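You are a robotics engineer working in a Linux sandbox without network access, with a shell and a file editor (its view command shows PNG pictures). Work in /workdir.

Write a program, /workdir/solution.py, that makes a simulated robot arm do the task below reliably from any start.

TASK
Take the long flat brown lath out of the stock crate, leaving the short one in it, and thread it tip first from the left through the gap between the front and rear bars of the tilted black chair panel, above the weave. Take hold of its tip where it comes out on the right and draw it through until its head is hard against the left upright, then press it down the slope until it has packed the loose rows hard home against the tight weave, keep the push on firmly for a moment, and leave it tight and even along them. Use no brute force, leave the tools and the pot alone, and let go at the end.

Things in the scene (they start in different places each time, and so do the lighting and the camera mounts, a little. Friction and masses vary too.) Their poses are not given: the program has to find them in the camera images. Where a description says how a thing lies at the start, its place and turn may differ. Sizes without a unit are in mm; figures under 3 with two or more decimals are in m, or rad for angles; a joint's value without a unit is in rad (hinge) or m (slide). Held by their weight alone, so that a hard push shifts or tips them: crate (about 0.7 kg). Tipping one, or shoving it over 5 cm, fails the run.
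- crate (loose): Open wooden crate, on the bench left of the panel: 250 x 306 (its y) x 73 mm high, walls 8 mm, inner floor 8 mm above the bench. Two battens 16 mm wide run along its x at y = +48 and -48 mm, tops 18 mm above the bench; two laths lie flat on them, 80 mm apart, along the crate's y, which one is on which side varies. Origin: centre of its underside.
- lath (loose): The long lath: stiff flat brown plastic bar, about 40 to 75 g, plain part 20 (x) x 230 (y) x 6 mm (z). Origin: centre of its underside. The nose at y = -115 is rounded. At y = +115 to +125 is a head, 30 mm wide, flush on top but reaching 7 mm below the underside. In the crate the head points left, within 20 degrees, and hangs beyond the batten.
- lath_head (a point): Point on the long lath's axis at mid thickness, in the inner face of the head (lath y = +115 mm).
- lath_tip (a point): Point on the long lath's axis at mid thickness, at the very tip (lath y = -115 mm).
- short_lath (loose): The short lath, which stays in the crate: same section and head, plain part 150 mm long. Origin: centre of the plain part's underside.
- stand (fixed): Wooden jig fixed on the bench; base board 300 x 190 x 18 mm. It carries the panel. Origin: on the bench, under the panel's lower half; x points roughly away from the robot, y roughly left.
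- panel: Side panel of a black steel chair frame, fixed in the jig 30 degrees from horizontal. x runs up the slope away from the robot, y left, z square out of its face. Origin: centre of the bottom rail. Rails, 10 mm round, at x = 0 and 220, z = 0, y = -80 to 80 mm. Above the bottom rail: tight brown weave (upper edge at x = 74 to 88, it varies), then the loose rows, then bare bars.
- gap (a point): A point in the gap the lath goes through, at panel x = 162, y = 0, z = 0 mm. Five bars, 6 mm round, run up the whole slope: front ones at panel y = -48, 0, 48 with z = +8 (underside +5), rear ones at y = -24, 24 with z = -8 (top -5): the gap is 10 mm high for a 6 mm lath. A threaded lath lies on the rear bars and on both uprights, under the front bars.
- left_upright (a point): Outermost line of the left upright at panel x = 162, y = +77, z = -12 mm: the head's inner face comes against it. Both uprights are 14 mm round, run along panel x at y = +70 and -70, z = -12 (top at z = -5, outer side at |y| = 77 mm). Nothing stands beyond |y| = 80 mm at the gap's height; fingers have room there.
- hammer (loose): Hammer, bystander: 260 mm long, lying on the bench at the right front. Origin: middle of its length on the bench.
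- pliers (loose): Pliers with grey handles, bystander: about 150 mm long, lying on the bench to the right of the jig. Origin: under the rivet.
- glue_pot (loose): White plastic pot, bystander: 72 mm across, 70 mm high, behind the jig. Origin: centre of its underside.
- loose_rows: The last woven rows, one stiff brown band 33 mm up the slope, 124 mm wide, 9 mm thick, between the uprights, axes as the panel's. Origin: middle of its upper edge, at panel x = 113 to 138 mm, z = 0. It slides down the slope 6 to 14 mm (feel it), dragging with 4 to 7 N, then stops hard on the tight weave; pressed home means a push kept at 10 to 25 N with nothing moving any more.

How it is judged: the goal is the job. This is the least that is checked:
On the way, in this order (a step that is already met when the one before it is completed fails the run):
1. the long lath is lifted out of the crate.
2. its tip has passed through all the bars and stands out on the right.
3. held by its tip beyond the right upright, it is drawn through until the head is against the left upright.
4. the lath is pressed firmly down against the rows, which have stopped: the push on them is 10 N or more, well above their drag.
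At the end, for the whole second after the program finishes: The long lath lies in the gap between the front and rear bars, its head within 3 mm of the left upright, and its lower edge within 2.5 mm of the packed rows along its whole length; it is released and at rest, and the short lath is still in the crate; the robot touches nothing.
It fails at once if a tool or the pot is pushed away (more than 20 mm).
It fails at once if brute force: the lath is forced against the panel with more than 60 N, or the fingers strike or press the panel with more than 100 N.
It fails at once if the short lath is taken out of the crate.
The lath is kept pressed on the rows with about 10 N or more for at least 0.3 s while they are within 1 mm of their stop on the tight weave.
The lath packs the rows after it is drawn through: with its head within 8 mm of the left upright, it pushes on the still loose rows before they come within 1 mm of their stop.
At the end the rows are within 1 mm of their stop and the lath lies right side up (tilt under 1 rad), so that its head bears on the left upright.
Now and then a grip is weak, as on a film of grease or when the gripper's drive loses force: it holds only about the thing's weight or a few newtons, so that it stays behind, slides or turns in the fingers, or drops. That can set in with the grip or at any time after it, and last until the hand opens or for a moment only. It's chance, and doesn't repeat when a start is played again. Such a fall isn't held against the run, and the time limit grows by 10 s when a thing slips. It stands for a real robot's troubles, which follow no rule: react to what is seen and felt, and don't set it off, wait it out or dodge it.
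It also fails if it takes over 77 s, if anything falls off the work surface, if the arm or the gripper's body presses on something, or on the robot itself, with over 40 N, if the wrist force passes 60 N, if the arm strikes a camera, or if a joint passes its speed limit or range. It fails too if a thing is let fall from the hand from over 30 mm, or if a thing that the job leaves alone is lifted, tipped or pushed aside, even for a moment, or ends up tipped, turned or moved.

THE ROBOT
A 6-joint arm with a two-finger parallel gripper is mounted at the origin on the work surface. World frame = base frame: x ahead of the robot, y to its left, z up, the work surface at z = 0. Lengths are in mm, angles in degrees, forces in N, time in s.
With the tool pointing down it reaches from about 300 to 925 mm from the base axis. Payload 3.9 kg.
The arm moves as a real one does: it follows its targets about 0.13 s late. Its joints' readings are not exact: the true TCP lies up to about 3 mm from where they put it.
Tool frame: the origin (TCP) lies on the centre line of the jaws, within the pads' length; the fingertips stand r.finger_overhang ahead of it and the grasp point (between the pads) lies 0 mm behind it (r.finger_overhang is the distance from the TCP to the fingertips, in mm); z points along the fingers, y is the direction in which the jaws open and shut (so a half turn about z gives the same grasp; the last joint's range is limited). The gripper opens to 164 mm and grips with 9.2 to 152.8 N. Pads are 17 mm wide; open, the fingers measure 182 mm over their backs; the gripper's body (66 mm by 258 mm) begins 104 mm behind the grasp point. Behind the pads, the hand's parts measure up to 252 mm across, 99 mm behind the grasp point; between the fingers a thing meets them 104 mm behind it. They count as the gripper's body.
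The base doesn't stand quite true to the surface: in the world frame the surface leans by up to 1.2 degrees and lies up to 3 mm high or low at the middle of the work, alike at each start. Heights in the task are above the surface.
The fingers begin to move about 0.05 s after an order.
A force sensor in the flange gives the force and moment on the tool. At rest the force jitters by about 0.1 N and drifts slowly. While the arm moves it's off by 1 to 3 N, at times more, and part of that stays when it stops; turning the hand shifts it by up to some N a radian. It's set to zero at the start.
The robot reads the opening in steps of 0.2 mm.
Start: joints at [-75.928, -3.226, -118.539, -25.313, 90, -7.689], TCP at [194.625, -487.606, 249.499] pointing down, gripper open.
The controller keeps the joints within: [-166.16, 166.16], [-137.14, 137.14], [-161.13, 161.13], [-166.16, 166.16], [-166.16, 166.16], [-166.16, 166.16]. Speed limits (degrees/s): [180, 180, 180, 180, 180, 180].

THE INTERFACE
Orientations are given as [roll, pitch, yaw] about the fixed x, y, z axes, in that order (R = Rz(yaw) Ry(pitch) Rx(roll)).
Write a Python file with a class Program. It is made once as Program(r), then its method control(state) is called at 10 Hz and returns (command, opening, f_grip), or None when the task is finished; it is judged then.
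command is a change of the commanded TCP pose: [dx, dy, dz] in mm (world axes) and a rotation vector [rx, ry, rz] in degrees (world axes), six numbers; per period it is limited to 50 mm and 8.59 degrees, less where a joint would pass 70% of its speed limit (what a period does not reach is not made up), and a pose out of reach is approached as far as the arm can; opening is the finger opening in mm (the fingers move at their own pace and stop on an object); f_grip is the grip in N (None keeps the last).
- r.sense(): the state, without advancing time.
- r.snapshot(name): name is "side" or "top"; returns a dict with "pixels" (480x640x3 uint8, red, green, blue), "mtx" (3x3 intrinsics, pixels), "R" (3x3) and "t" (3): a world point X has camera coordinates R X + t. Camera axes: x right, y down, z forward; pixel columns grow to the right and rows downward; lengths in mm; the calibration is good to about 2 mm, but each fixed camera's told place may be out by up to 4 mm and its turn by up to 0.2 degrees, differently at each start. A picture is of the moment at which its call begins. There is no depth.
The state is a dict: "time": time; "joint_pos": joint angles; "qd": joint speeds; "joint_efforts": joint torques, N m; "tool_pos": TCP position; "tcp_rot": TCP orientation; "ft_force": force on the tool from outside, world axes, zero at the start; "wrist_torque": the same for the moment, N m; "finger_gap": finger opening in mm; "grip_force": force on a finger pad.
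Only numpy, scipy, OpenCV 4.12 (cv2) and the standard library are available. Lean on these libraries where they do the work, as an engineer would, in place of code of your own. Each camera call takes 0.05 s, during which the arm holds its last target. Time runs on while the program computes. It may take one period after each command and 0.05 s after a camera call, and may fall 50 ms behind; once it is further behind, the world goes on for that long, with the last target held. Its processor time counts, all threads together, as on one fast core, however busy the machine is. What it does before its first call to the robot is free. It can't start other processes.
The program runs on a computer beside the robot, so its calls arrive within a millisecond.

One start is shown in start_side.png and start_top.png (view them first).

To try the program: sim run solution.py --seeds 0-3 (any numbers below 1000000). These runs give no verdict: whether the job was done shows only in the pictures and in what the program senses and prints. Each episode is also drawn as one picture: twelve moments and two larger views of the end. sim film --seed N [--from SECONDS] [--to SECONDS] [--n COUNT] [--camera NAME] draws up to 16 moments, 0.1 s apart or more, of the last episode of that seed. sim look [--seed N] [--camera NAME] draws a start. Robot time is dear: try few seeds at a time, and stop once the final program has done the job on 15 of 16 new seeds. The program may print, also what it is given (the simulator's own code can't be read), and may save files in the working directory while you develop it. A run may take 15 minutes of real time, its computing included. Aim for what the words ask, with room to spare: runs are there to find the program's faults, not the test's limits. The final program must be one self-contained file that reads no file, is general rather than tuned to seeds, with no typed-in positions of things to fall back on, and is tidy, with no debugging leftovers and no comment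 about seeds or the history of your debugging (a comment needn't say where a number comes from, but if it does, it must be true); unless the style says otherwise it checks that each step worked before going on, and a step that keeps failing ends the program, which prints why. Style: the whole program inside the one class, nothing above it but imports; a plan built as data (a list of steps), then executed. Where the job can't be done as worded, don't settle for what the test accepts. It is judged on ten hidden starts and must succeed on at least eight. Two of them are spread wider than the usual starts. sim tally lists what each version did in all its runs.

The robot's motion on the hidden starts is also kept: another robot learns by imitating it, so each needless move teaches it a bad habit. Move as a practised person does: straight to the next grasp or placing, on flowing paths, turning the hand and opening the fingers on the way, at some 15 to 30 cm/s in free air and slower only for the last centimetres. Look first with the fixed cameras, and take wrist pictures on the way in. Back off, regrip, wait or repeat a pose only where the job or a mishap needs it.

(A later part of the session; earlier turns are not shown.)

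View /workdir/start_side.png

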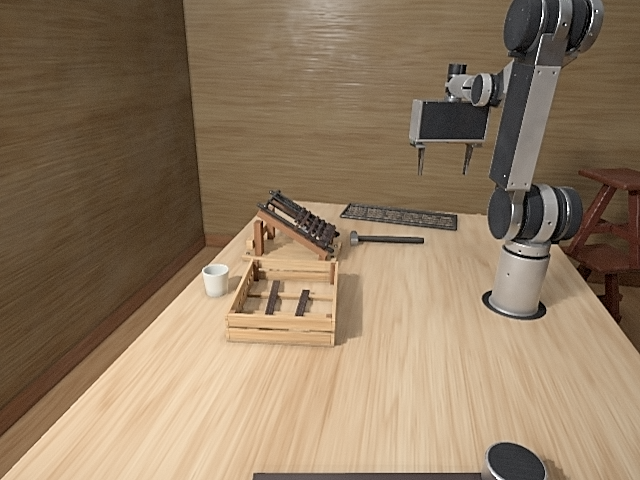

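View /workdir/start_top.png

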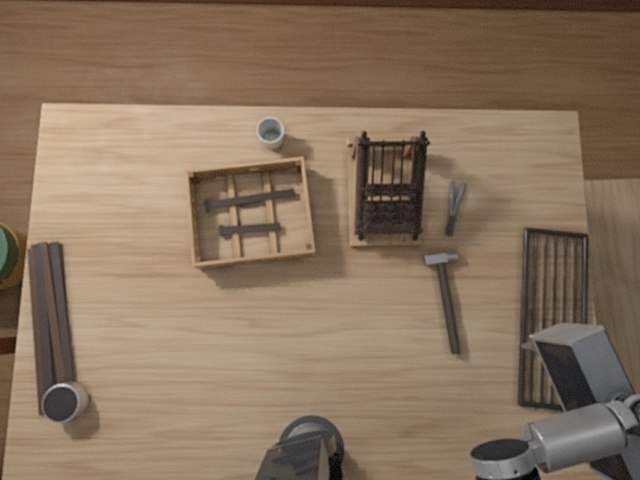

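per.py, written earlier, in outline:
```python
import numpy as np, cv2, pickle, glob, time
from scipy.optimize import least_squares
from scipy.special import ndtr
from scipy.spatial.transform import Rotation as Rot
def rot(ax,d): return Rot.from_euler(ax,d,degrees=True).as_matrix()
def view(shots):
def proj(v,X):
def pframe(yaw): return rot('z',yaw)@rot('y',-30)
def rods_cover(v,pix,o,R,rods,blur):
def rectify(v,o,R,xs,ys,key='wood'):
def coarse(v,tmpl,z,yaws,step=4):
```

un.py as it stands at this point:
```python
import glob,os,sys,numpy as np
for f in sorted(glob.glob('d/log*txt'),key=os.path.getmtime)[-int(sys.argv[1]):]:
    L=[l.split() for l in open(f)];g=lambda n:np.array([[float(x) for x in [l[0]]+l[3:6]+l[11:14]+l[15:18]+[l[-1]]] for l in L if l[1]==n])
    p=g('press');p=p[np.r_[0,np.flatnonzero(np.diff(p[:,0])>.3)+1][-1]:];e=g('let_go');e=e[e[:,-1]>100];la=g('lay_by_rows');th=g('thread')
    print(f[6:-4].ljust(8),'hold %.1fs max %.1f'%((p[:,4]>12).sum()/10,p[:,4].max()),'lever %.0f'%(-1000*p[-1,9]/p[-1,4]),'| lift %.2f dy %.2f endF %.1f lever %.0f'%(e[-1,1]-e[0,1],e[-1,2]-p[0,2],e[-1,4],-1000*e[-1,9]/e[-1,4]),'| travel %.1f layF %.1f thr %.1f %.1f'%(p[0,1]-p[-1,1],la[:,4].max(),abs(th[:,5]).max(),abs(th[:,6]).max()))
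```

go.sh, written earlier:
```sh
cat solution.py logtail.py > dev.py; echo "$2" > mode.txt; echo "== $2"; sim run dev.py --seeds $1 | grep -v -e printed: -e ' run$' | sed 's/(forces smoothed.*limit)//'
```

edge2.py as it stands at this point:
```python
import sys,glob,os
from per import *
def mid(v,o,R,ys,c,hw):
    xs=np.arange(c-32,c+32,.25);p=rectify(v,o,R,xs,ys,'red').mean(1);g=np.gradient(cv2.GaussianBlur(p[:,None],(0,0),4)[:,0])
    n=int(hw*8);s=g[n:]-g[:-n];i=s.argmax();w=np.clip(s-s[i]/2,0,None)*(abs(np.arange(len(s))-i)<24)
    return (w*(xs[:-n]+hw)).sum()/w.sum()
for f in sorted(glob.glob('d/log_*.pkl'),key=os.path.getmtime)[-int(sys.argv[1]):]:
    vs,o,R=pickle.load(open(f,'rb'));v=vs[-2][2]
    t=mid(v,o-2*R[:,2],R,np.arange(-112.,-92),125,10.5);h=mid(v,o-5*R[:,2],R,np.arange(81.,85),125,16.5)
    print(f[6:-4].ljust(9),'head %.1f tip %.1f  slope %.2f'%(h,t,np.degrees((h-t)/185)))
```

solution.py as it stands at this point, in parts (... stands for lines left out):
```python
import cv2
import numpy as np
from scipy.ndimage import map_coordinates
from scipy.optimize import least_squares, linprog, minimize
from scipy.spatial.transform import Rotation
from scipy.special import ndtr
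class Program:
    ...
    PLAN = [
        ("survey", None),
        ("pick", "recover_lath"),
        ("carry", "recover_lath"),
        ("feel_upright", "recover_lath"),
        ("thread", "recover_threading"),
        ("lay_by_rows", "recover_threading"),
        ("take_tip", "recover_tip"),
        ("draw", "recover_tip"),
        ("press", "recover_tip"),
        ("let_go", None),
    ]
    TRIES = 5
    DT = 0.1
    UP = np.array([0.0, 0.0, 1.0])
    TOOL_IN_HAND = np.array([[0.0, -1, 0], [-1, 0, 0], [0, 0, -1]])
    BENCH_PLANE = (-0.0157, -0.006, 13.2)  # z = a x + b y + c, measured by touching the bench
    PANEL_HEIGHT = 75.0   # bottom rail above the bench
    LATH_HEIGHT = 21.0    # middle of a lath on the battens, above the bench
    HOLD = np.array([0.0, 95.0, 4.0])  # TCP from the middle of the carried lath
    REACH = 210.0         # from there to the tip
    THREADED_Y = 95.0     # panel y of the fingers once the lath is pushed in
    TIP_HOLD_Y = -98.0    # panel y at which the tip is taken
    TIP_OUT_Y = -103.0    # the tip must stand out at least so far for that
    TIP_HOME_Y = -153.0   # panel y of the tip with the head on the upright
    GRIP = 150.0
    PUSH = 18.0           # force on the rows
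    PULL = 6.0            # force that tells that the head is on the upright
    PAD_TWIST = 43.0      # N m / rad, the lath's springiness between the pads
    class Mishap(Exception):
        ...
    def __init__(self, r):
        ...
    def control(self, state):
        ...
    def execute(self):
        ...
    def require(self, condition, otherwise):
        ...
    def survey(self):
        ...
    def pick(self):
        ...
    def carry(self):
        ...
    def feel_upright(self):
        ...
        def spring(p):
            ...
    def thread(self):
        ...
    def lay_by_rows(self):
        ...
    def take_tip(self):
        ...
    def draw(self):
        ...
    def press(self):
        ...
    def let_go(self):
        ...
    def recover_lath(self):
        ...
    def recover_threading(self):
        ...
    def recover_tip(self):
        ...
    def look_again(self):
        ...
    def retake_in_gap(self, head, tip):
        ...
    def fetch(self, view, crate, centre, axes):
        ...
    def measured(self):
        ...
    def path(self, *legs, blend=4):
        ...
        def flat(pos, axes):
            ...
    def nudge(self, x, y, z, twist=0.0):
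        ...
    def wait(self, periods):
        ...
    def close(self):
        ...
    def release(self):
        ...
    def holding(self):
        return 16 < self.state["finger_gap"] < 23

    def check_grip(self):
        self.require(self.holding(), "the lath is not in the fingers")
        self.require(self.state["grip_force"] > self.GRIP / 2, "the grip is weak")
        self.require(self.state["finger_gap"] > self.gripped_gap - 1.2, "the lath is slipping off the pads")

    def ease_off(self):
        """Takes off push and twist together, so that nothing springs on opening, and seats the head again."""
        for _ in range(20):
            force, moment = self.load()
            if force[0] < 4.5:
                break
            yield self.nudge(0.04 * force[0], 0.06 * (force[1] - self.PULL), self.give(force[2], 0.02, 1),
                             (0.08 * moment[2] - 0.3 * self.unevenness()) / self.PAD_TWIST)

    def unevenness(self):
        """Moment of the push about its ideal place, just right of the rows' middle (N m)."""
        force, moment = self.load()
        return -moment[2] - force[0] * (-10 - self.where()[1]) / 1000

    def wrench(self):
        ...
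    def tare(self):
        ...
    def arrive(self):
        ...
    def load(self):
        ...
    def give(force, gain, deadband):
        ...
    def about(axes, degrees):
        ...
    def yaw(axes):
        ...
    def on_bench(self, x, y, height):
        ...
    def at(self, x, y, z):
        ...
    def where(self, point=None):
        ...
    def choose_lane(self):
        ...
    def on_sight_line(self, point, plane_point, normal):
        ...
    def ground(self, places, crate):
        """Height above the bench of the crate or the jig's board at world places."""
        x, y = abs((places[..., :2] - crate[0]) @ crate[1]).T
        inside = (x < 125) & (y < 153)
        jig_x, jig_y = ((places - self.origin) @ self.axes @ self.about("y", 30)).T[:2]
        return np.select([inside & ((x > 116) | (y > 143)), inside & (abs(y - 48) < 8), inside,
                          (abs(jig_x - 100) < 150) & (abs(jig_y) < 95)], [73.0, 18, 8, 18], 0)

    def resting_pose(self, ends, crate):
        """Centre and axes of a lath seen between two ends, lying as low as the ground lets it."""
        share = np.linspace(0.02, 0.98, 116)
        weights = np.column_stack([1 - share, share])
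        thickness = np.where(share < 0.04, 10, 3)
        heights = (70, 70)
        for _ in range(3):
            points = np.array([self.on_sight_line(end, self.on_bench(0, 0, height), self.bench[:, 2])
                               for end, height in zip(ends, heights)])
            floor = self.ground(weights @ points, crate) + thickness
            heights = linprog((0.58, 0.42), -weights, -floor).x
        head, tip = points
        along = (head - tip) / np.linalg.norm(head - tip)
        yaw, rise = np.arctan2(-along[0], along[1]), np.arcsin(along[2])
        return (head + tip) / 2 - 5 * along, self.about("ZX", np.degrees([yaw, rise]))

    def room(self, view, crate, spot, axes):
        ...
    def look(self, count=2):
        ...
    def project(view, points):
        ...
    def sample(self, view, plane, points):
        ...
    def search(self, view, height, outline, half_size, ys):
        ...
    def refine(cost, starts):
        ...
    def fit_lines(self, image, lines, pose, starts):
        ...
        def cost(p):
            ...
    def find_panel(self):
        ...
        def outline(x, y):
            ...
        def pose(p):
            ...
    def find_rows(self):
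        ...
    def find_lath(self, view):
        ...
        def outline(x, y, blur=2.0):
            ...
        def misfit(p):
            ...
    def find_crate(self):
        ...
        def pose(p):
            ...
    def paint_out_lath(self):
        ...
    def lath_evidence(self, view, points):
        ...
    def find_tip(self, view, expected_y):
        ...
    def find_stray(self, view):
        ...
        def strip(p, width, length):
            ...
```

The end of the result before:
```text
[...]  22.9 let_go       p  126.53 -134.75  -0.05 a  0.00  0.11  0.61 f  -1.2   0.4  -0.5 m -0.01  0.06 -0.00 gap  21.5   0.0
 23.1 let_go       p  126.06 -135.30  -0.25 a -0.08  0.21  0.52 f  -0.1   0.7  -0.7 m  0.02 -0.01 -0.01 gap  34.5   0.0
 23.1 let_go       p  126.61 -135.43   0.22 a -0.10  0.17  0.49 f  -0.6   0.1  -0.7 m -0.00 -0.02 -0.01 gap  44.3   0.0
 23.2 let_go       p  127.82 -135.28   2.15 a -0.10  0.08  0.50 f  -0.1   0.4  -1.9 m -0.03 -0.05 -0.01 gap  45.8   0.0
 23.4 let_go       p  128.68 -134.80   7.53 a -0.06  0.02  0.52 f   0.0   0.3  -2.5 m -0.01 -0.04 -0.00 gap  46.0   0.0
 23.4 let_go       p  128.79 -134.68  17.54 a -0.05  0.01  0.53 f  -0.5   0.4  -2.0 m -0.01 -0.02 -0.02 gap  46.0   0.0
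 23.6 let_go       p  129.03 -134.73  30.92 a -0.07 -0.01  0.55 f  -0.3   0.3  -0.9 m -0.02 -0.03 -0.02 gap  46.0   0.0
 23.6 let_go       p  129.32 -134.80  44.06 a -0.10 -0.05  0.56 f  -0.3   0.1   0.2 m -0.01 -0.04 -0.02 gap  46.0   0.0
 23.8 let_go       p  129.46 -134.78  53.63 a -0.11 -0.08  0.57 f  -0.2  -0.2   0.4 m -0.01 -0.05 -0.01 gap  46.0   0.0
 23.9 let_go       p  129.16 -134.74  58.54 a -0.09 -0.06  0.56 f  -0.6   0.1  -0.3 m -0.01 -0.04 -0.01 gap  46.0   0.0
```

```bash
cd /workdir && python3 - <<'E'
s=open('solution.py').read()
a=s.index('    def ease_off'); b=s.index('    def unevenness')
s=s[:a]+'''    def ease_off(self):
        """Takes off push and twist together, so that nothing springs when the fingers open."""
        for _ in range(20):
            force, moment = self.load()
            if force[0] < 2:
                break
            yield self.nudge(max(0.04 * force[0], 0.3), self.give(force[1], 0.06, 0.5), self.give(force[2], 0.06, 0.5),
                             (0.08 * moment[2] - 0.3 * self.unevenness()) / self.PAD_TWIST)

'''+s[b:]
open('solution.py','w').write(s)
t=open('logtail.py').read()
t=t.replace("    def resting_pose","""    def ease_off(self):
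        yield from super().ease_off()
        if 'photo' in self._m:
            yield from self.wait(1)
            self.look(3)
    def resting_pose""",1)
open('logtail.py','w').write(t)
E
cat > edge3.py <<'E'
exec(open('edge2.py').read().split('for f in')[0])
for f in sorted(glob.glob('d/log_*.pkl'),key=os.path.getmtime)[-int(sys.argv[1]):]:
    vs,o,R=pickle.load(open(f,'rb'))
    print(f[6:-4].ljust(9),['%.1f'%mid(v[2],o-5*R[:,2],R,np.arange(81.,85),125,16.5) for v in vs[-4:]])
E
sh go.sh 200,207 photo | grep -v -e "drawn, pic" -e j3 -e "  tip"; python3 edge2.py 2; python3 edge3.py 2; grep -E "draw" d/log_471_160.txt | tail -3;grep -E "press" d/log_471_160.txt | head -5;  grep -E "let_go" d/log_471_160.txt | head -20; grep -E "let_go" d/log_444_73.txt | head -20
```

```text
== photo
seed 200: ran (26.25 s)
  peaks : {'wrist_N': 19.25, 'joint_speed': 0.37}
    d/log_471_160
    The lath is threaded, drawn home and packed.
seed 207: ran (27.15 s)
  peaks : {'wrist_N': 18.31, 'joint_speed': 0.38}
    d/log_444_73
    The lath is threaded, drawn home and packed.
471_160   head 124.3 tip 125.7  slope -0.43
444_73    head 123.3 tip 120.8  slope 0.78
471_160   ['124.7', '124.0', '124.3', '124.0']
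444_73    ['123.2', '123.0', '123.3', '122.9']
 18.1 draw         p  140.45 -133.15   1.38 a -0.03  0.00  0.01 f  -0.3   0.3  -1.1 m  0.00  0.05  0.03 gap  18.2 150.0
 18.1 draw         p  140.48 -134.21   1.39 a -0.04  0.00  0.00 f  -1.0   0.1  -1.1 m  0.01  0.06  0.03 gap  18.2 150.0
 18.2 draw         p  140.55 -134.64   1.27 a  0.05 -0.02  0.01 f  -0.7   3.6  -1.1 m  0.82  0.11  0.03 gap  18.2 150.0
 18.4 press        p  140.58 -134.75   1.04 a  0.17 -0.03  0.03 f  -1.0   7.3  -0.5 m  1.87  0.17  0.05 gap  18.2 150.0
 18.4 press        p  140.68 -134.78   0.91 a  0.26 -0.05  0.04 f  -1.7   8.8   0.9 m  2.32  0.44  0.05 gap  18.2 150.0
 18.6 press        p  140.67 -134.84   0.92 a  0.25 -0.05  0.04 f  -2.3   7.6   1.0 m  2.12  0.45  0.05 gap  18.2 150.0
 18.6 press        p  140.70 -134.73   0.90 a  0.18 -0.02  0.04 f  -2.7   5.0   1.0 m  1.34  0.61  0.08 gap  18.2 150.0
 18.8 press        p  141.04 -134.67   1.08 a  0.08 -0.03  0.03 f  -1.1   3.5  -0.7 m  0.83  0.26  0.15 gap  18.2 150.0
 22.1 let_go       p  126.82 -133.44   1.83 a  0.04 -0.36  2.21 f  19.2   0.8  -3.1 m  0.05 -5.20 -2.21 gap  18.2 153.9
 22.4 let_go       p  127.02 -133.44   1.81 a  0.05 -0.38  2.30 f  17.4   2.6  -2.8 m  0.55 -4.73 -2.20 gap  18.2 153.9
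 22.4 let_go       p  127.16 -133.48   1.64 a  0.08 -0.36  2.20 f  15.3   4.5  -1.4 m  1.07 -4.13 -2.05 gap  18.2 153.4
 22.6 let_go       p  127.40 -133.41   1.42 a  0.10 -0.33  1.99 f  12.0   3.6  -0.0 m  0.89 -3.29 -1.81 gap  18.2 152.6
 22.6 let_go       p  127.41 -133.44   1.13 a  0.08 -0.26  1.72 f  10.1   3.6   0.6 m  0.83 -2.78 -1.56 gap  18.2 152.0
 22.8 let_go       p  127.44 -133.50   0.93 a  0.05 -0.20  1.44 f   8.9   2.6   0.8 m  0.72 -2.40 -1.31 gap  18.2 151.5
 22.9 let_go       p  127.44 -133.49   0.72 a  0.03 -0.14  1.17 f   6.8   2.7   2.4 m  0.68 -1.94 -1.08 gap  18.2 151.0
 22.9 let_go       p  127.43 -133.50   0.55 a  0.01 -0.10  0.95 f   5.4   2.2   4.1 m  0.63 -1.61 -0.89 gap  18.2 150.7
 23.1 let_go       p  127.44 -133.53   0.43 a -0.00 -0.06  0.74 f   5.1   2.0   3.9 m  0.53 -1.48 -0.73 gap  18.2 150.5
 23.1 let_go       p  127.41 -133.50   0.41 a -0.01 -0.02  0.56 f   4.0   1.3   3.7 m  0.45 -1.27 -0.59 gap  18.2 150.3
 23.2 let_go       p  127.45 -133.54   0.50 a -0.03  0.02  0.43 f   3.5   1.2   2.7 m  0.35 -1.10 -0.51 gap  18.2 150.2
 23.4 let_go       p  127.47 -133.49   0.46 a -0.04  0.09  0.31 f   1.8   1.0   2.2 m  0.27 -0.64 -0.38 gap  18.2 150.1
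 23.4 let_go       p  127.57 -133.47   0.50 a -0.07  0.15  0.24 f  -0.3   0.5   2.0 m  0.13 -0.02 -0.28 gap  18.2 150.1
 23.7 let_go       p  128.51 -133.23   0.81 a -0.09  0.10  0.26 f  -0.2   0.3  -0.1 m -0.00 -0.02 -0.00 gap  21.5   0.0
 23.8 let_go       p  128.75 -133.02   0.88 a -0.08  0.08  0.26 f  -0.2   0.2  -0.1 m -0.00 -0.01 -0.01 gap  34.5   0.0
 23.9 let_go       p  129.05 -132.88   1.16 a -0.06  0.05  0.26 f  -0.6  -0.2  -0.6 m -0.02  0.00 -0.01 gap  44.3   0.0
 24.0 let_go       p  130.01 -132.75   2.97 a -0.06 -0.02  0.28 f   0.4  -0.3  -1.0 m -0.02 -0.06 -0.01 gap  45.8   0.0
 24.1 let_go       p  130.16 -132.49   8.15 a -0.03 -0.02  0.28 f  -0.9   0.4  -1.9 m -0.02 -0.02 -0.01 gap  46.0   0.0
 24.2 let_go       p  130.00 -132.53  18.08 a -0.02 -0.01  0.27 f  -0.2  -0.5  -2.3 m -0.02 -0.02  0.00 gap  46.0   0.0
 24.3 let_go       p  130.31 -132.66  31.52 a -0.05 -0.04  0.28 f  -0.6  -0.3  -1.3 m -0.01 -0.03 -0.02 gap  46.0   0.0
 22.9 let_go       p  122.40 -132.44   2.98 a -0.01 -0.36  2.47 f  18.5   0.0  -2.5 m -0.10 -4.88 -2.13 gap  18.2 153.6
 23.2 let_go       p  122.42 -132.44   2.98 a -0.01 -0.37  2.52 f  18.4  -0.2  -2.1 m -0.12 -4.94 -2.15 gap  18.2 153.7
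 23.4 let_go       p  122.53 -132.51   2.94 a -0.00 -0.37  2.42 f  16.9   1.4  -1.9 m  0.41 -4.46 -2.01 gap  18.2 153.4
 23.4 let_go       p  122.67 -132.43   2.61 a  0.04 -0.32  2.25 f  13.8   0.9   0.5 m  0.32 -3.72 -1.80 gap  18.2 152.7
 23.6 let_go       p  122.77 -132.41   2.27 a  0.05 -0.26  2.05 f  12.0   1.6   1.6 m  0.45 -3.11 -1.63 gap  18.2 152.2
 23.6 let_go       p  122.83 -132.47   1.96 a  0.04 -0.20  1.84 f  10.3   1.5   3.4 m  0.52 -2.62 -1.42 gap  18.2 151.7
 23.8 let_go       p  122.83 -132.46   1.80 a  0.04 -0.14  1.61 f   7.9   2.0   4.5 m  0.59 -2.07 -1.23 gap  18.2 151.3
 23.9 let_go       p  122.94 -132.46   1.83 a  0.02 -0.09  1.41 f   6.7   2.3   4.5 m  0.56 -1.73 -1.05 gap  18.2 150.9
 23.9 let_go       p  122.87 -132.47   1.87 a  0.01 -0.03  1.19 f   5.7   1.4   3.0 m  0.43 -1.51 -0.89 gap  18.2 150.7
 24.1 let_go       p  122.83 -132.41   1.91 a  0.01  0.02  0.99 f   5.0   1.0   1.8 m  0.31 -1.31 -0.72 gap  18.2 150.5
 24.1 let_go       p  122.92 -132.44   1.94 a -0.02  0.08  0.82 f   3.0   1.1   1.8 m  0.31 -0.75 -0.56 gap  18.2 150.3
 24.2 let_go       p  123.10 -132.43   2.00 a -0.05  0.13  0.69 f   0.9   0.5   1.7 m  0.19 -0.17 -0.41 gap  18.2 150.2
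 24.4 let_go       p  123.61 -132.41   2.12 a -0.07  0.13  0.61 f   0.8   0.1   0.3 m -0.04 -0.19 -0.19 gap  18.2 150.0
 24.6 let_go       p  124.36 -132.18   2.36 a -0.07  0.08  0.59 f  -0.1   0.0  -0.2 m  0.01  0.02 -0.01 gap  21.7   0.0
 24.7 let_go       p  124.47 -132.21   2.40 a -0.08  0.07  0.58 f   0.2   0.0  -0.5 m  0.02  0.02  0.01 gap  34.5   0.0
 24.8 let_go       p  124.73 -132.08   2.68 a -0.06  0.04  0.58 f   0.1   0.1  -0.4 m  0.01  0.03 -0.00 gap  44.3   0.0
 24.9 let_go       p  125.53 -131.93   4.34 a -0.05 -0.01  0.57 f   0.5   0.2  -0.7 m -0.01 -0.03  0.00 gap  45.8   0.0
 25.0 let_go       p  125.70 -131.83   9.59 a -0.04 -0.02  0.60 f   0.6   0.2  -1.8 m -0.01  0.02 -0.00 gap  46.0   0.0
 25.1 let_go       p  125.64 -131.87  19.52 a -0.03 -0.01  0.59 f   0.0  -0.3  -1.9 m -0.00  0.02 -0.00 gap  46.0   0.0
 25.2 let_go       p  125.88 -131.96  32.88 a -0.05 -0.03  0.60 f   0.4   0.4  -0.6 m -0.00  0.00  0.00 gap  46.0   0.0
```

```bash
cd /workdir && cat > big.py <<'E'
import sys,glob,os
from per import *
ims=[]
for f in sorted(glob.glob('d/log_*.pkl'),key=os.path.getmtime)[-int(sys.argv[1]):]:
    vs,o,R=pickle.load(open(f,'rb'))
    o=o-2*R[:,2]
    for v in (vs[0],vs[-2]):
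        a=(rectify(v[2],o,R,np.arange(165,85,-.25),np.arange(110,-180,-.25),'red')*1.6).clip(0,255).astype('uint8')
        a=cv2.cvtColor(a,cv2.COLOR_GRAY2BGR)
        for x in (135,115): a[(165-x)*4,::6]=(0,0,255)
        ims.append(a)
cv2.imwrite('v.png',np.vstack(ims))
E
python3 big.py 2
```

View /workdir/v.png

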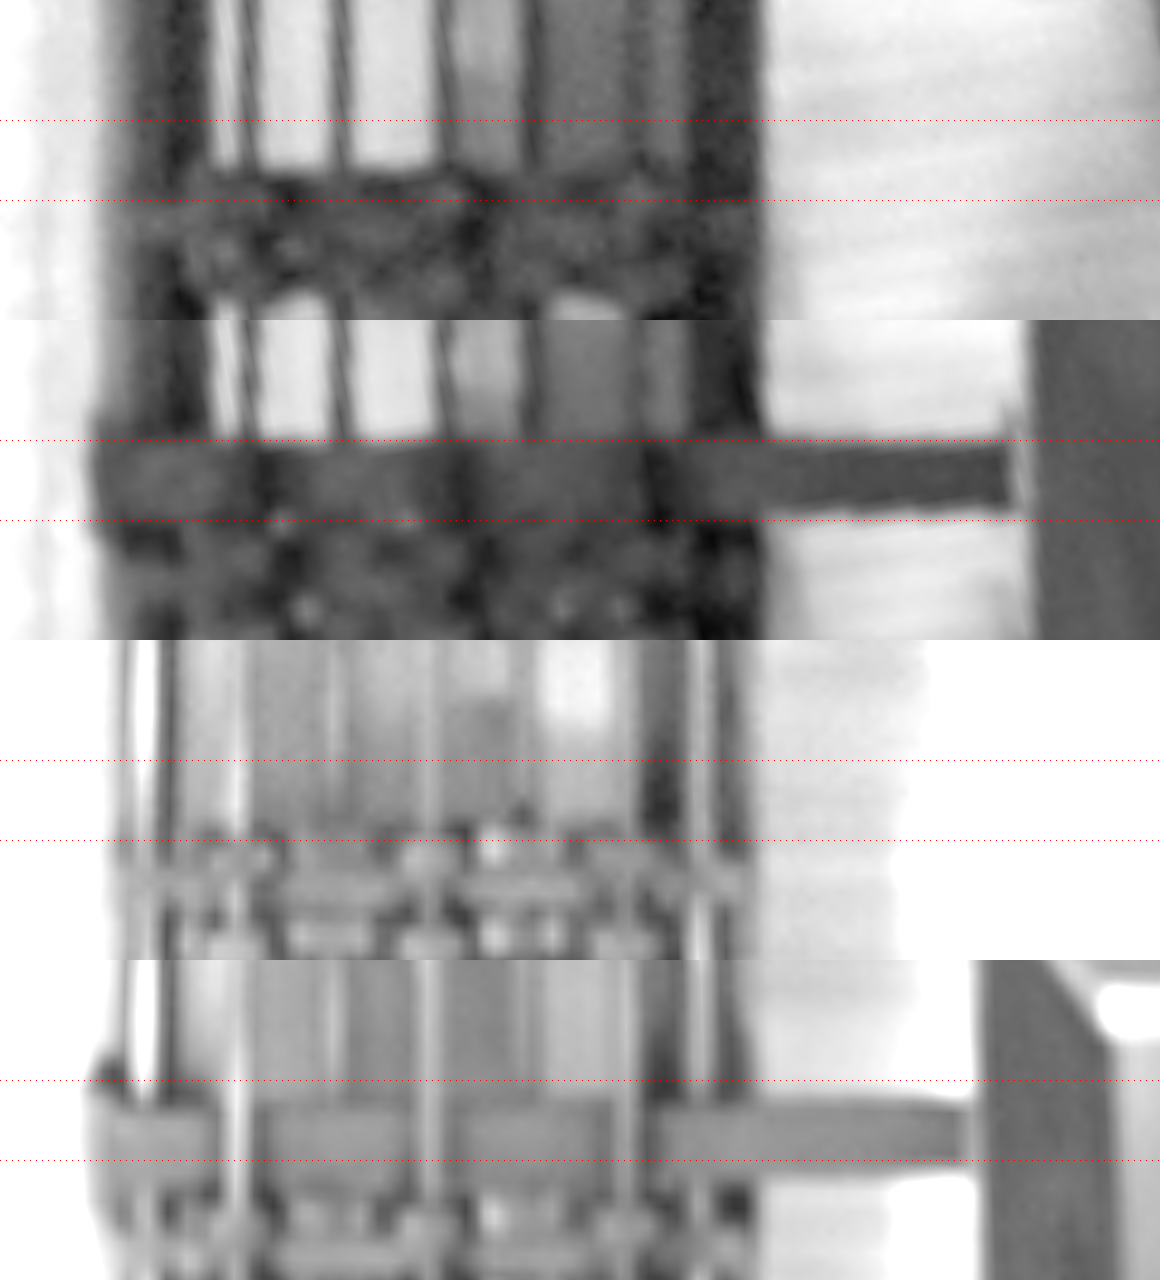

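```bash
cd /workdir && python3 - <<'E'
s=open('solution.py').read()
a=s.index('    def ease_off'); b=s.index('    def unevenness')
s=s[:a]+'''    def ease_off(self):
        """Takes off push and twist together, so that nothing springs when the fingers open."""
        for _ in range(20):
            force, moment = self.load()
            if force[0] < 3.2:
                break
            yield self.nudge(max(0.04 * force[0], 0.25), *self.give(force[1:], 0.06, 0.5),
                             (0.09 * moment[2] - 0.3 * self.unevenness()) / self.PAD_TWIST)

'''+s[b:]
open('solution.py','w').write(s)
E
cat edge.py; sh go.sh 200,300-302 "" | grep -v -e "drawn, pic" -e j3 -e "  tip"; python3 edge2.py 4; python3 edge.py 4; python3 un.py 4; sed -i 's/for v in (vs\[0\],vs\[-2\])/for v in (vs[-2],)/' big.py; python3 big.py 4
```

View /workdir/v.png

```text
import sys,glob,os
from per import *
np.set_printoptions(precision=1,suppress=True,linewidth=200)
def edge(v,o,R,y,lo,hi,sg=1):
    xs=np.arange(lo,hi,.25);p=rectify(v,o,R,xs,np.arange(y-5,y+5.1),'red').mean(1)
    g=sg*np.gradient(cv2.GaussianBlur(p[:,None],(0,0),5)[:,0]);i=g.argmax();w=np.clip(g-g[i]/2,0,None)*(abs(xs-xs[i])<6)
    return (w*xs).sum()/w.sum()
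for f in sorted(glob.glob('d/log_*.pkl'),key=os.path.getmtime)[-int(sys.argv[1]):]:
    vs,o,R=pickle.load(open(f,'rb'));o=o-2*R[:,2]
    Y=[36,12,-12,-34];a=np.array([edge(vs[0][2],o,R,y,105,145) for y in Y])
    Y2=Y+[-95,-110];b=np.array([edge(vs[-2][2],o,R,y,118,150) for y in Y2])
    print(f[6:-4].ljust(9),'rows',a,'lath',b,'slope deg %.2f'%np.degrees(np.polyfit(Y2,b,1)[0]),'packed %.1f'%(a.mean()+20-b[:4].mean()))
    if len(sys.argv)>2:
        c=np.array([edge(vs[-3][2],o,R,y,118,150) for y in Y2]);print('   final - held',b-c)
== 
seed 200: ran (25.8 s)
  peaks : {'wrist_N': 19.25, 'joint_speed': 0.37}
    d/log_471_160
    The lath is threaded, drawn home and packed.
seed 300: ran (25.3 s)
  peaks : {'wrist_N': 19.19, 'joint_speed': 0.4}
    d/log_383_217
    The lath is threaded, drawn home and packed.
seed 301: ran (26.6 s)
  peaks : {'wrist_N': 17.4, 'joint_speed': 0.35}
    d/log_493_269
    The lath is threaded, drawn home and packed.
seed 302: ran (26.7 s)
  peaks : {'wrist_N': 18.64, 'joint_speed': 0.31}
    d/log_487_66
    The lath is threaded, drawn home and packed.
487_66    head 130.5 tip 131.0  slope -0.15
471_160   head 124.5 tip 125.3  slope -0.27
383_217   head 116.9 tip 117.7  slope -0.27
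493_269   head 120.0 tip 120.5  slope -0.15
487_66    rows [129.2 130.2 130.8 130.6] lath [140.5 142.4 142.3 141.3 141.  141.4] slope deg 0.09 packed 8.6
471_160   rows [122.4 122.8 122.2 121.8] lath [134.7 135.  135.3 136.  134.8 134.4] slope deg 0.15 packed 7.0
383_217   rows [111.5 111.2 112.1 113.1] lath [126.8 127.4 127.4 129.  128.3 128.2] slope deg -0.56 packed 4.3
493_269   rows [117.4 116.9 118.8 117.8] lath [129.9 131.  130.6 130.4 130.  130. ] slope deg 0.18 packed 7.3
471_160  hold 1.2s max 18.9 lever 114 | lift 0.64 dy 1.28 endF 2.3 lever 165 | travel 13.7 layF 0.9 thr 0.8 1.2
487_66   hold 1.3s max 18.6 lever 117 | lift 0.56 dy 1.12 endF 2.7 lever 156 | travel 19.4 layF 0.4 thr 0.6 1.4
383_217  hold 1.3s max 19.5 lever 114 | lift 0.40 dy 1.04 endF 2.4 lever 233 | travel 12.4 layF 0.6 thr 1.0 1.0
493_269  hold 1.3s max 17.3 lever 119 | lift 0.40 dy 0.87 endF 2.5 lever 168 | travel 15.8 layF 0.7 thr 1.1 0.8
```

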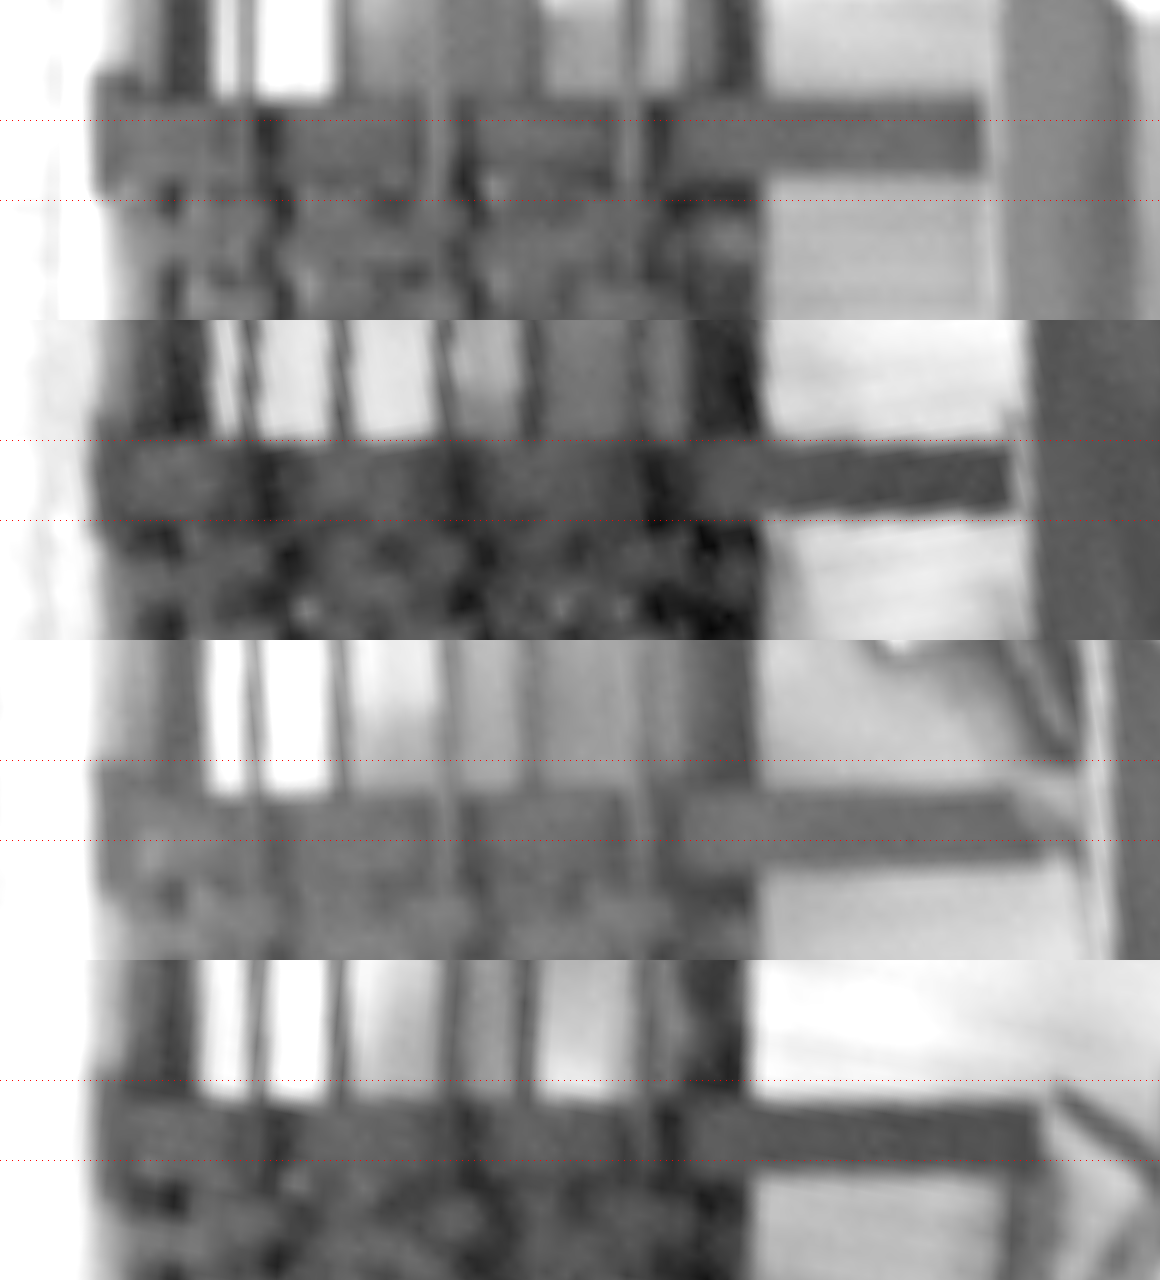

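```bash
cd /workdir && awk 'length>120{print FILENAME": "FNR}' solution.py; grep -n "print(\|seed\|open(" solution.py; python3 -m pyflakes solution.py 2>/dev/null; md5sum solution.py; sh go.sh 303-309 "" | grep -v -e "drawn, pic" -e j3 -e "  tip"; python3 edge2.py 7; python3 edge.py 7; python3 un.py 7; python3 fin.py 7
```

View /workdir/v.png

```text
81:                print(f"{self.state['time']:.1f} s, {self.step}: {mishap}")
87:                    print(f"Giving up: {reason}")
89:        print("The lath is threaded, drawn home and packed.")
3994494fbb440e4dc25eea6b878f4dae  solution.py
== 
seed 303: ran (30.1 s)
  peaks : {'wrist_N': 19.17, 'joint_speed': 0.33}
    d/log_466_44
    16.9 s, draw: the grip is weak
    The lath is threaded, drawn home and packed.
seed 304: ran (30.2 s)
  peaks : {'wrist_N': 19.59, 'joint_speed': 0.43}
    d/log_489_124
    18.6 s, press: the grip is weak
    The lath is threaded, drawn home and packed.
seed 305: ran (25.7 s)
  peaks : {'wrist_N': 17.43, 'joint_speed': 0.42}
    d/log_487_204
    The lath is threaded, drawn home and packed.
seed 306: ran (26.5 s)
  peaks : {'wrist_N': 18.22, 'joint_speed': 0.41}
    d/log_434_172
    The lath is threaded, drawn home and packed.
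seed 307: ran (25.5 s)
  peaks : {'wrist_N': 16.05, 'joint_speed': 0.4}
    d/log_542_199
    The lath is threaded, drawn home and packed.
seed 308: ran (26.1 s)
  peaks : {'wrist_N': 18.93, 'joint_speed': 0.39}
    d/log_493_97
    The lath is threaded, drawn home and packed.
seed 309: ran (27.6 s)
  peaks : {'wrist_N': 19.18, 'joint_speed': 0.45}
    d/log_468_179
    The lath is threaded, drawn home and packed.
487_204   head 120.9 tip 120.7  slope 0.04
434_172   head 118.8 tip 120.4  slope -0.49
489_124   head 121.4 tip 122.0  slope -0.20
466_44    head 131.5 tip 130.6  slope 0.29
542_199   head 131.3 tip 129.9  slope 0.41
493_97    head 129.4 tip 129.8  slope -0.10
468_179   head 121.9 tip 120.9  slope 0.30
487_204   rows [119.2 119.9 120.4 120. ] lath [130.4 131.  131.  129.9 130.1 130.3] slope deg 0.22 packed 9.3
434_172   rows [116.  116.3 116.3 117. ] lath [129.  129.4 129.3 130.1 129.9 130.8] slope deg -0.58 packed 6.9
489_124   rows [120.9 121.2 121.5 121.3] lath [131.2 131.3 131.4 131.7 131.8 131.6] slope deg -0.21 packed 9.8
466_44    rows [127.4 127.  127.7 127. ] lath [140.1 141.3 141.  141.7 140.2 141. ] slope deg 0.02 packed 6.2
542_199   rows [129.9 129.7 130.2 130.5] lath [139.5 139.4 139.9 140.3 140.1 139.6] slope deg -0.12 packed 10.3
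493_97    rows [129.4 130.  129.9 129.3] lath [139.4 139.8 139.7 140.4 139.  138.9] slope deg 0.30 packed 9.8
468_179   rows [120.1 120.3 120.5 120.6] lath [131.  131.3 131.  131.1 130.7 130.3] slope deg 0.30 packed 9.2
487_204  hold 1.3s max 17.3 lever 118 | lift 0.31 dy 0.84 endF 2.3 lever 170 | travel 18.2 layF 0.4 thr 0.8 0.7
434_172  hold 1.4s max 17.8 lever 123 | lift 0.39 dy 0.99 endF 1.8 lever 256 | travel 14.7 layF 0.8 thr 0.8 1.2
466_44   hold 1.5s max 19.6 lever 125 | lift 0.39 dy 1.43 endF 3.0 lever 177 | travel 17.3 layF 0.9 thr 1.1 0.7
489_124  hold 1.4s max 19.6 lever 120 | lift 0.25 dy 0.91 endF 2.5 lever 132 | travel 18.3 layF 0.8 thr 0.9 0.7
542_199  hold 1.2s max 16.4 lever 121 | lift 0.24 dy 0.78 endF 3.0 lever 197 | travel 17.7 layF 1.1 thr 1.3 1.0
493_97   hold 1.3s max 18.3 lever 119 | lift 0.40 dy 0.85 endF 2.7 lever 141 | travel 13.7 layF 0.6 thr 0.8 0.9
468_179  hold 2.3s max 18.7 lever 120 | lift 0.52 dy 0.16 endF 2.6 lever 173 | travel 24.1 layF 1.0 thr 1.1 1.3
```

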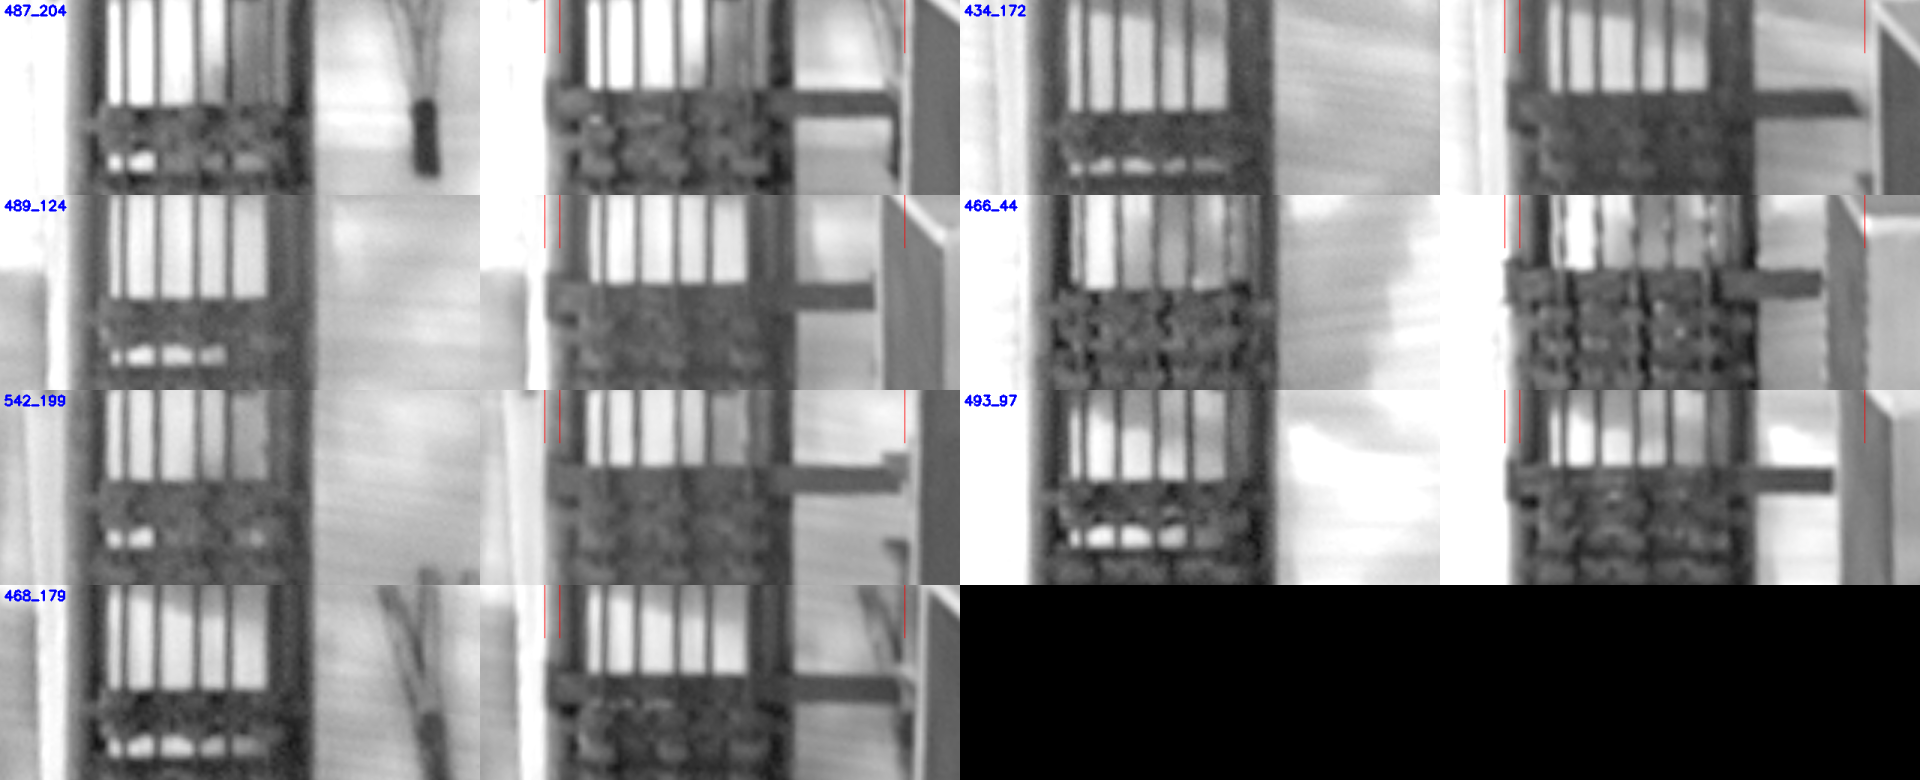

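```bash
cd /workdir && sh go.sh 310-314 "" | grep -v -e "drawn, pic" -e j3 -e "  tip"; python3 edge2.py 5; python3 edge.py 5; python3 un.py 5; python3 fin.py 5; sim run solution.py --seeds 315; sim tally | tail -4
```

View /workdir/v.png

```text
== 
seed 310: ran (25.7 s)
  peaks : {'wrist_N': 17.46, 'joint_speed': 0.42}
    d/log_439_-30
    The lath is threaded, drawn home and packed.
seed 311: ran (43.45 s, 0.75 s of it while the program computed)
  peaks : {'wrist_N': 17.48, 'joint_speed': 0.37}
    d/log_516_201
    5.1 s, carry: the grip is weak
      rest [545. 193.  24.] yaw -8 rise -0.5
    10.7 s, carry: the grip is weak
      rest [548. 193.  24.] yaw -8 rise -0.5
    16.4 s, carry: the grip is weak
      rest [549. 192.  24.] yaw -9 rise -0.5
    The lath is threaded, drawn home and packed.
seed 312: ran (35.94 s, 0.24 s of it while the program computed)
  peaks : {'wrist_N': 17.69, 'joint_speed': 0.26}
    d/log_523_189
    5.1 s, carry: the grip is weak
      rest [555. 179.  24.] yaw 1 rise -0.3
    22.3 s, draw: the grip is weak
    The lath is threaded, drawn home and packed.
seed 313: ran (26.3 s)
  peaks : {'wrist_N': 18.83, 'joint_speed': 0.37}
    d/log_487_187
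    The lath is threaded, drawn home and packed.
seed 314: ran (29.2 s)
  peaks : {'wrist_N': 17.0, 'joint_speed': 0.43}
    d/log_483_189
    16.8 s, draw: the grip is weak
    The lath is threaded, drawn home and packed.
487_187   head 129.3 tip 129.3  slope 0.01
439_-30   head 122.8 tip 122.8  slope 0.01
516_201   head 127.0 tip 127.7  slope -0.21
523_189   head 130.3 tip 129.6  slope 0.22
483_189   head 128.3 tip 127.8  slope 0.14
487_187   rows [127.3 128.1 127.8 129.1] lath [139.  139.1 139.8 139.6 139.4 139.2] slope deg -0.05 packed 8.7
439_-30   rows [117.2 118.2 117.5 118.8] lath [131.9 133.  132.3 134.  132.9 132.2] slope deg -0.07 packed 5.1
516_201   rows [128.3 128.4 127.7 129.5] lath [137.  137.1 137.  138.  136.8 136.8] slope deg 0.10 packed 11.2
523_189   rows [128.1 127.5 128.2 128.2] lath [139.5 139.5 139.  141.6 139.7 139.2] slope deg 0.00 packed 8.1
483_189   rows [128.9 129.1 128.9 128.5] lath [137.9 137.8 138.1 138.1 137.5 137.1] slope deg 0.30 packed 10.9
439_-30  hold 1.2s max 17.5 lever 118 | lift 0.38 dy 1.07 endF 2.9 lever 186 | travel 15.8 layF 0.8 thr 1.0 1.4
487_187  hold 1.3s max 18.4 lever 117 | lift 0.41 dy 0.95 endF 1.2 lever 217 | travel 16.6 layF 0.6 thr 1.0 1.2
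516_201  hold 1.3s max 16.8 lever 120 | lift 0.24 dy 0.80 endF 2.8 lever 136 | travel 21.2 layF 1.0 thr 0.9 0.8
523_189  hold 1.5s max 16.8 lever 121 | lift 0.60 dy 1.22 endF 3.1 lever 174 | travel 17.1 layF 1.1 thr 0.7 1.1
483_189  hold 1.2s max 17.1 lever 120 | lift 0.28 dy 0.90 endF 2.8 lever 136 | travel 11.7 layF 0.6 thr 0.8 1.3
seed 315: ran (26.35 s)
  peaks (forces smoothed over 0.04 s; joint_speed as a share of its limit): {'wrist_N': 17.92, 'joint_speed': 0.45}
  printed:
    The lath is threaded, drawn home and packed.
seed 315 drawn, picture: /workdir/pics/film_103_315.png
1 run
version 17, dev.py: 2 runs, on seeds 200,207; peak wrist force 19 N, highest fall 0 mm, largest shift of a thing to be left alone 0 mm
version 18, dev.py: 2 runs, on seeds 200,207; peak wrist force 19 N, highest fall 0 mm, largest shift of a thing to be left alone 0 mm
version 19, dev.py: 16 runs, on seeds 200,300-314; peak wrist force 20 N, highest fall 0 mm, largest shift of a thing to be left alone 0 mm
version 20, solution.py as it stands: 1 runs, on seeds 315; peak wrist force 18 N, highest fall 0 mm, largest shift of a thing to be left alone 0 mm
```

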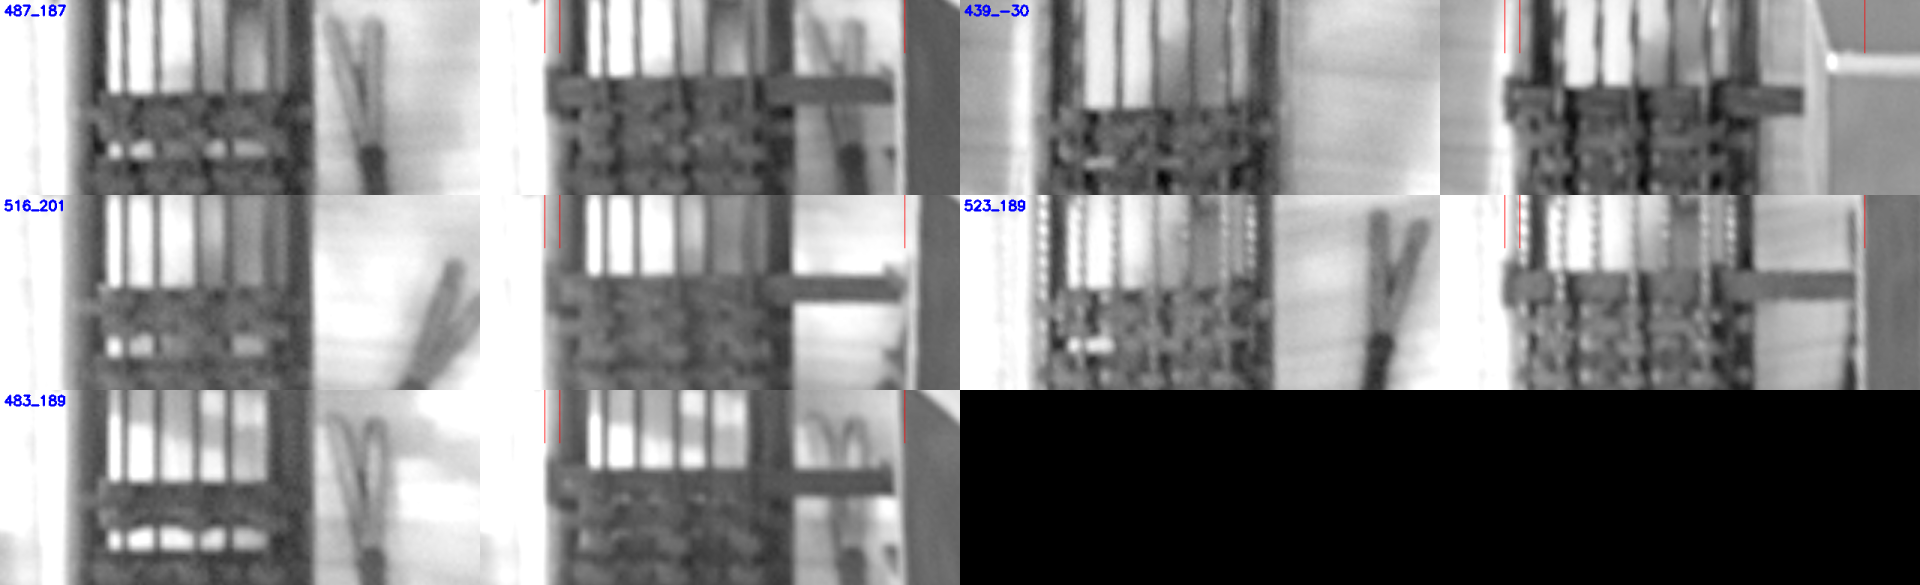

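View /workdir/pics/film_103_315.png

```bash
cd /workdir && md5sum solution.py; grep carry d/log_516_201.txt | awk '{print $1,$(NF-1),$NF}' | head -30 | tr '\n' ';'
```

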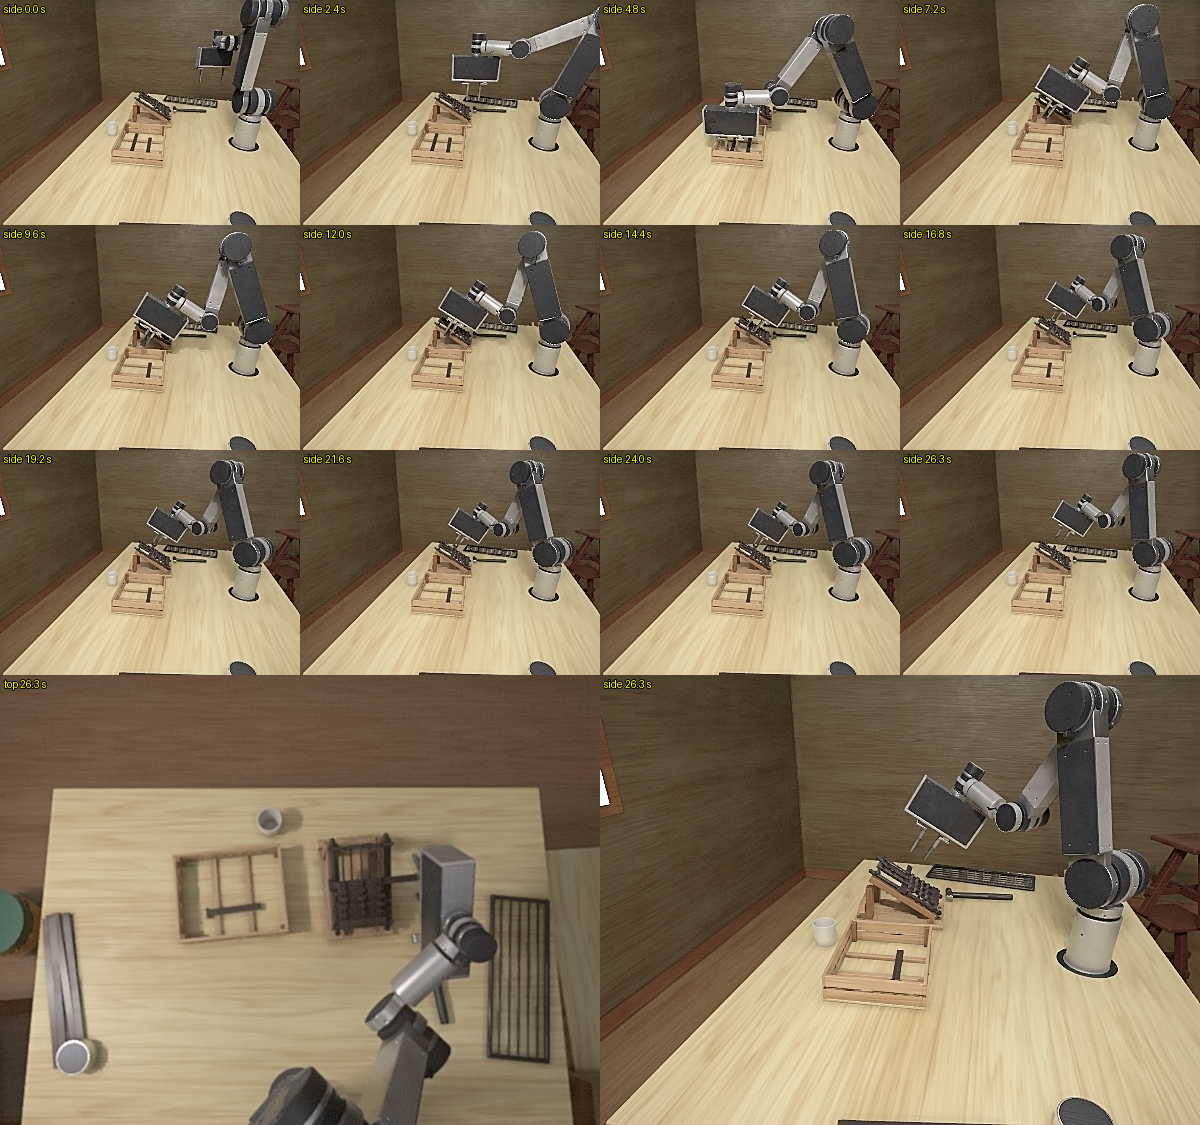

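```text
3994494fbb440e4dc25eea6b878f4dae  solution.py
4.9 18.4 149.9;5.0 18.2 149.9;5.1 19.5 20.8;5.2 19.7 15.8;5.3 19.7 15.8;5.4 19.7 15.8;5.5 19.7 15.8;5.6 19.7 15.8;5.7 23.0 0.0;5.8 35.8 0.0;5.9 44.7 0.0;6.0 45.8 0.0;6.1 46.0 0.0;6.2 46.0 0.0;6.3 46.0 0.0;6.4 46.0 0.0;6.5 46.0 0.0;6.6 46.0 0.0;6.7 46.0 0.0;6.8 46.0 0.0;6.9 46.0 0.0;7.0 46.0 0.0;7.1 46.0 0.0;7.2 46.0 0.0;7.3 46.0 0.0;7.4 46.0 0.0;7.5 46.0 0.0;7.6 46.0 0.0;10.5 18.4 150.0;10.6 18.2 149.9;
```

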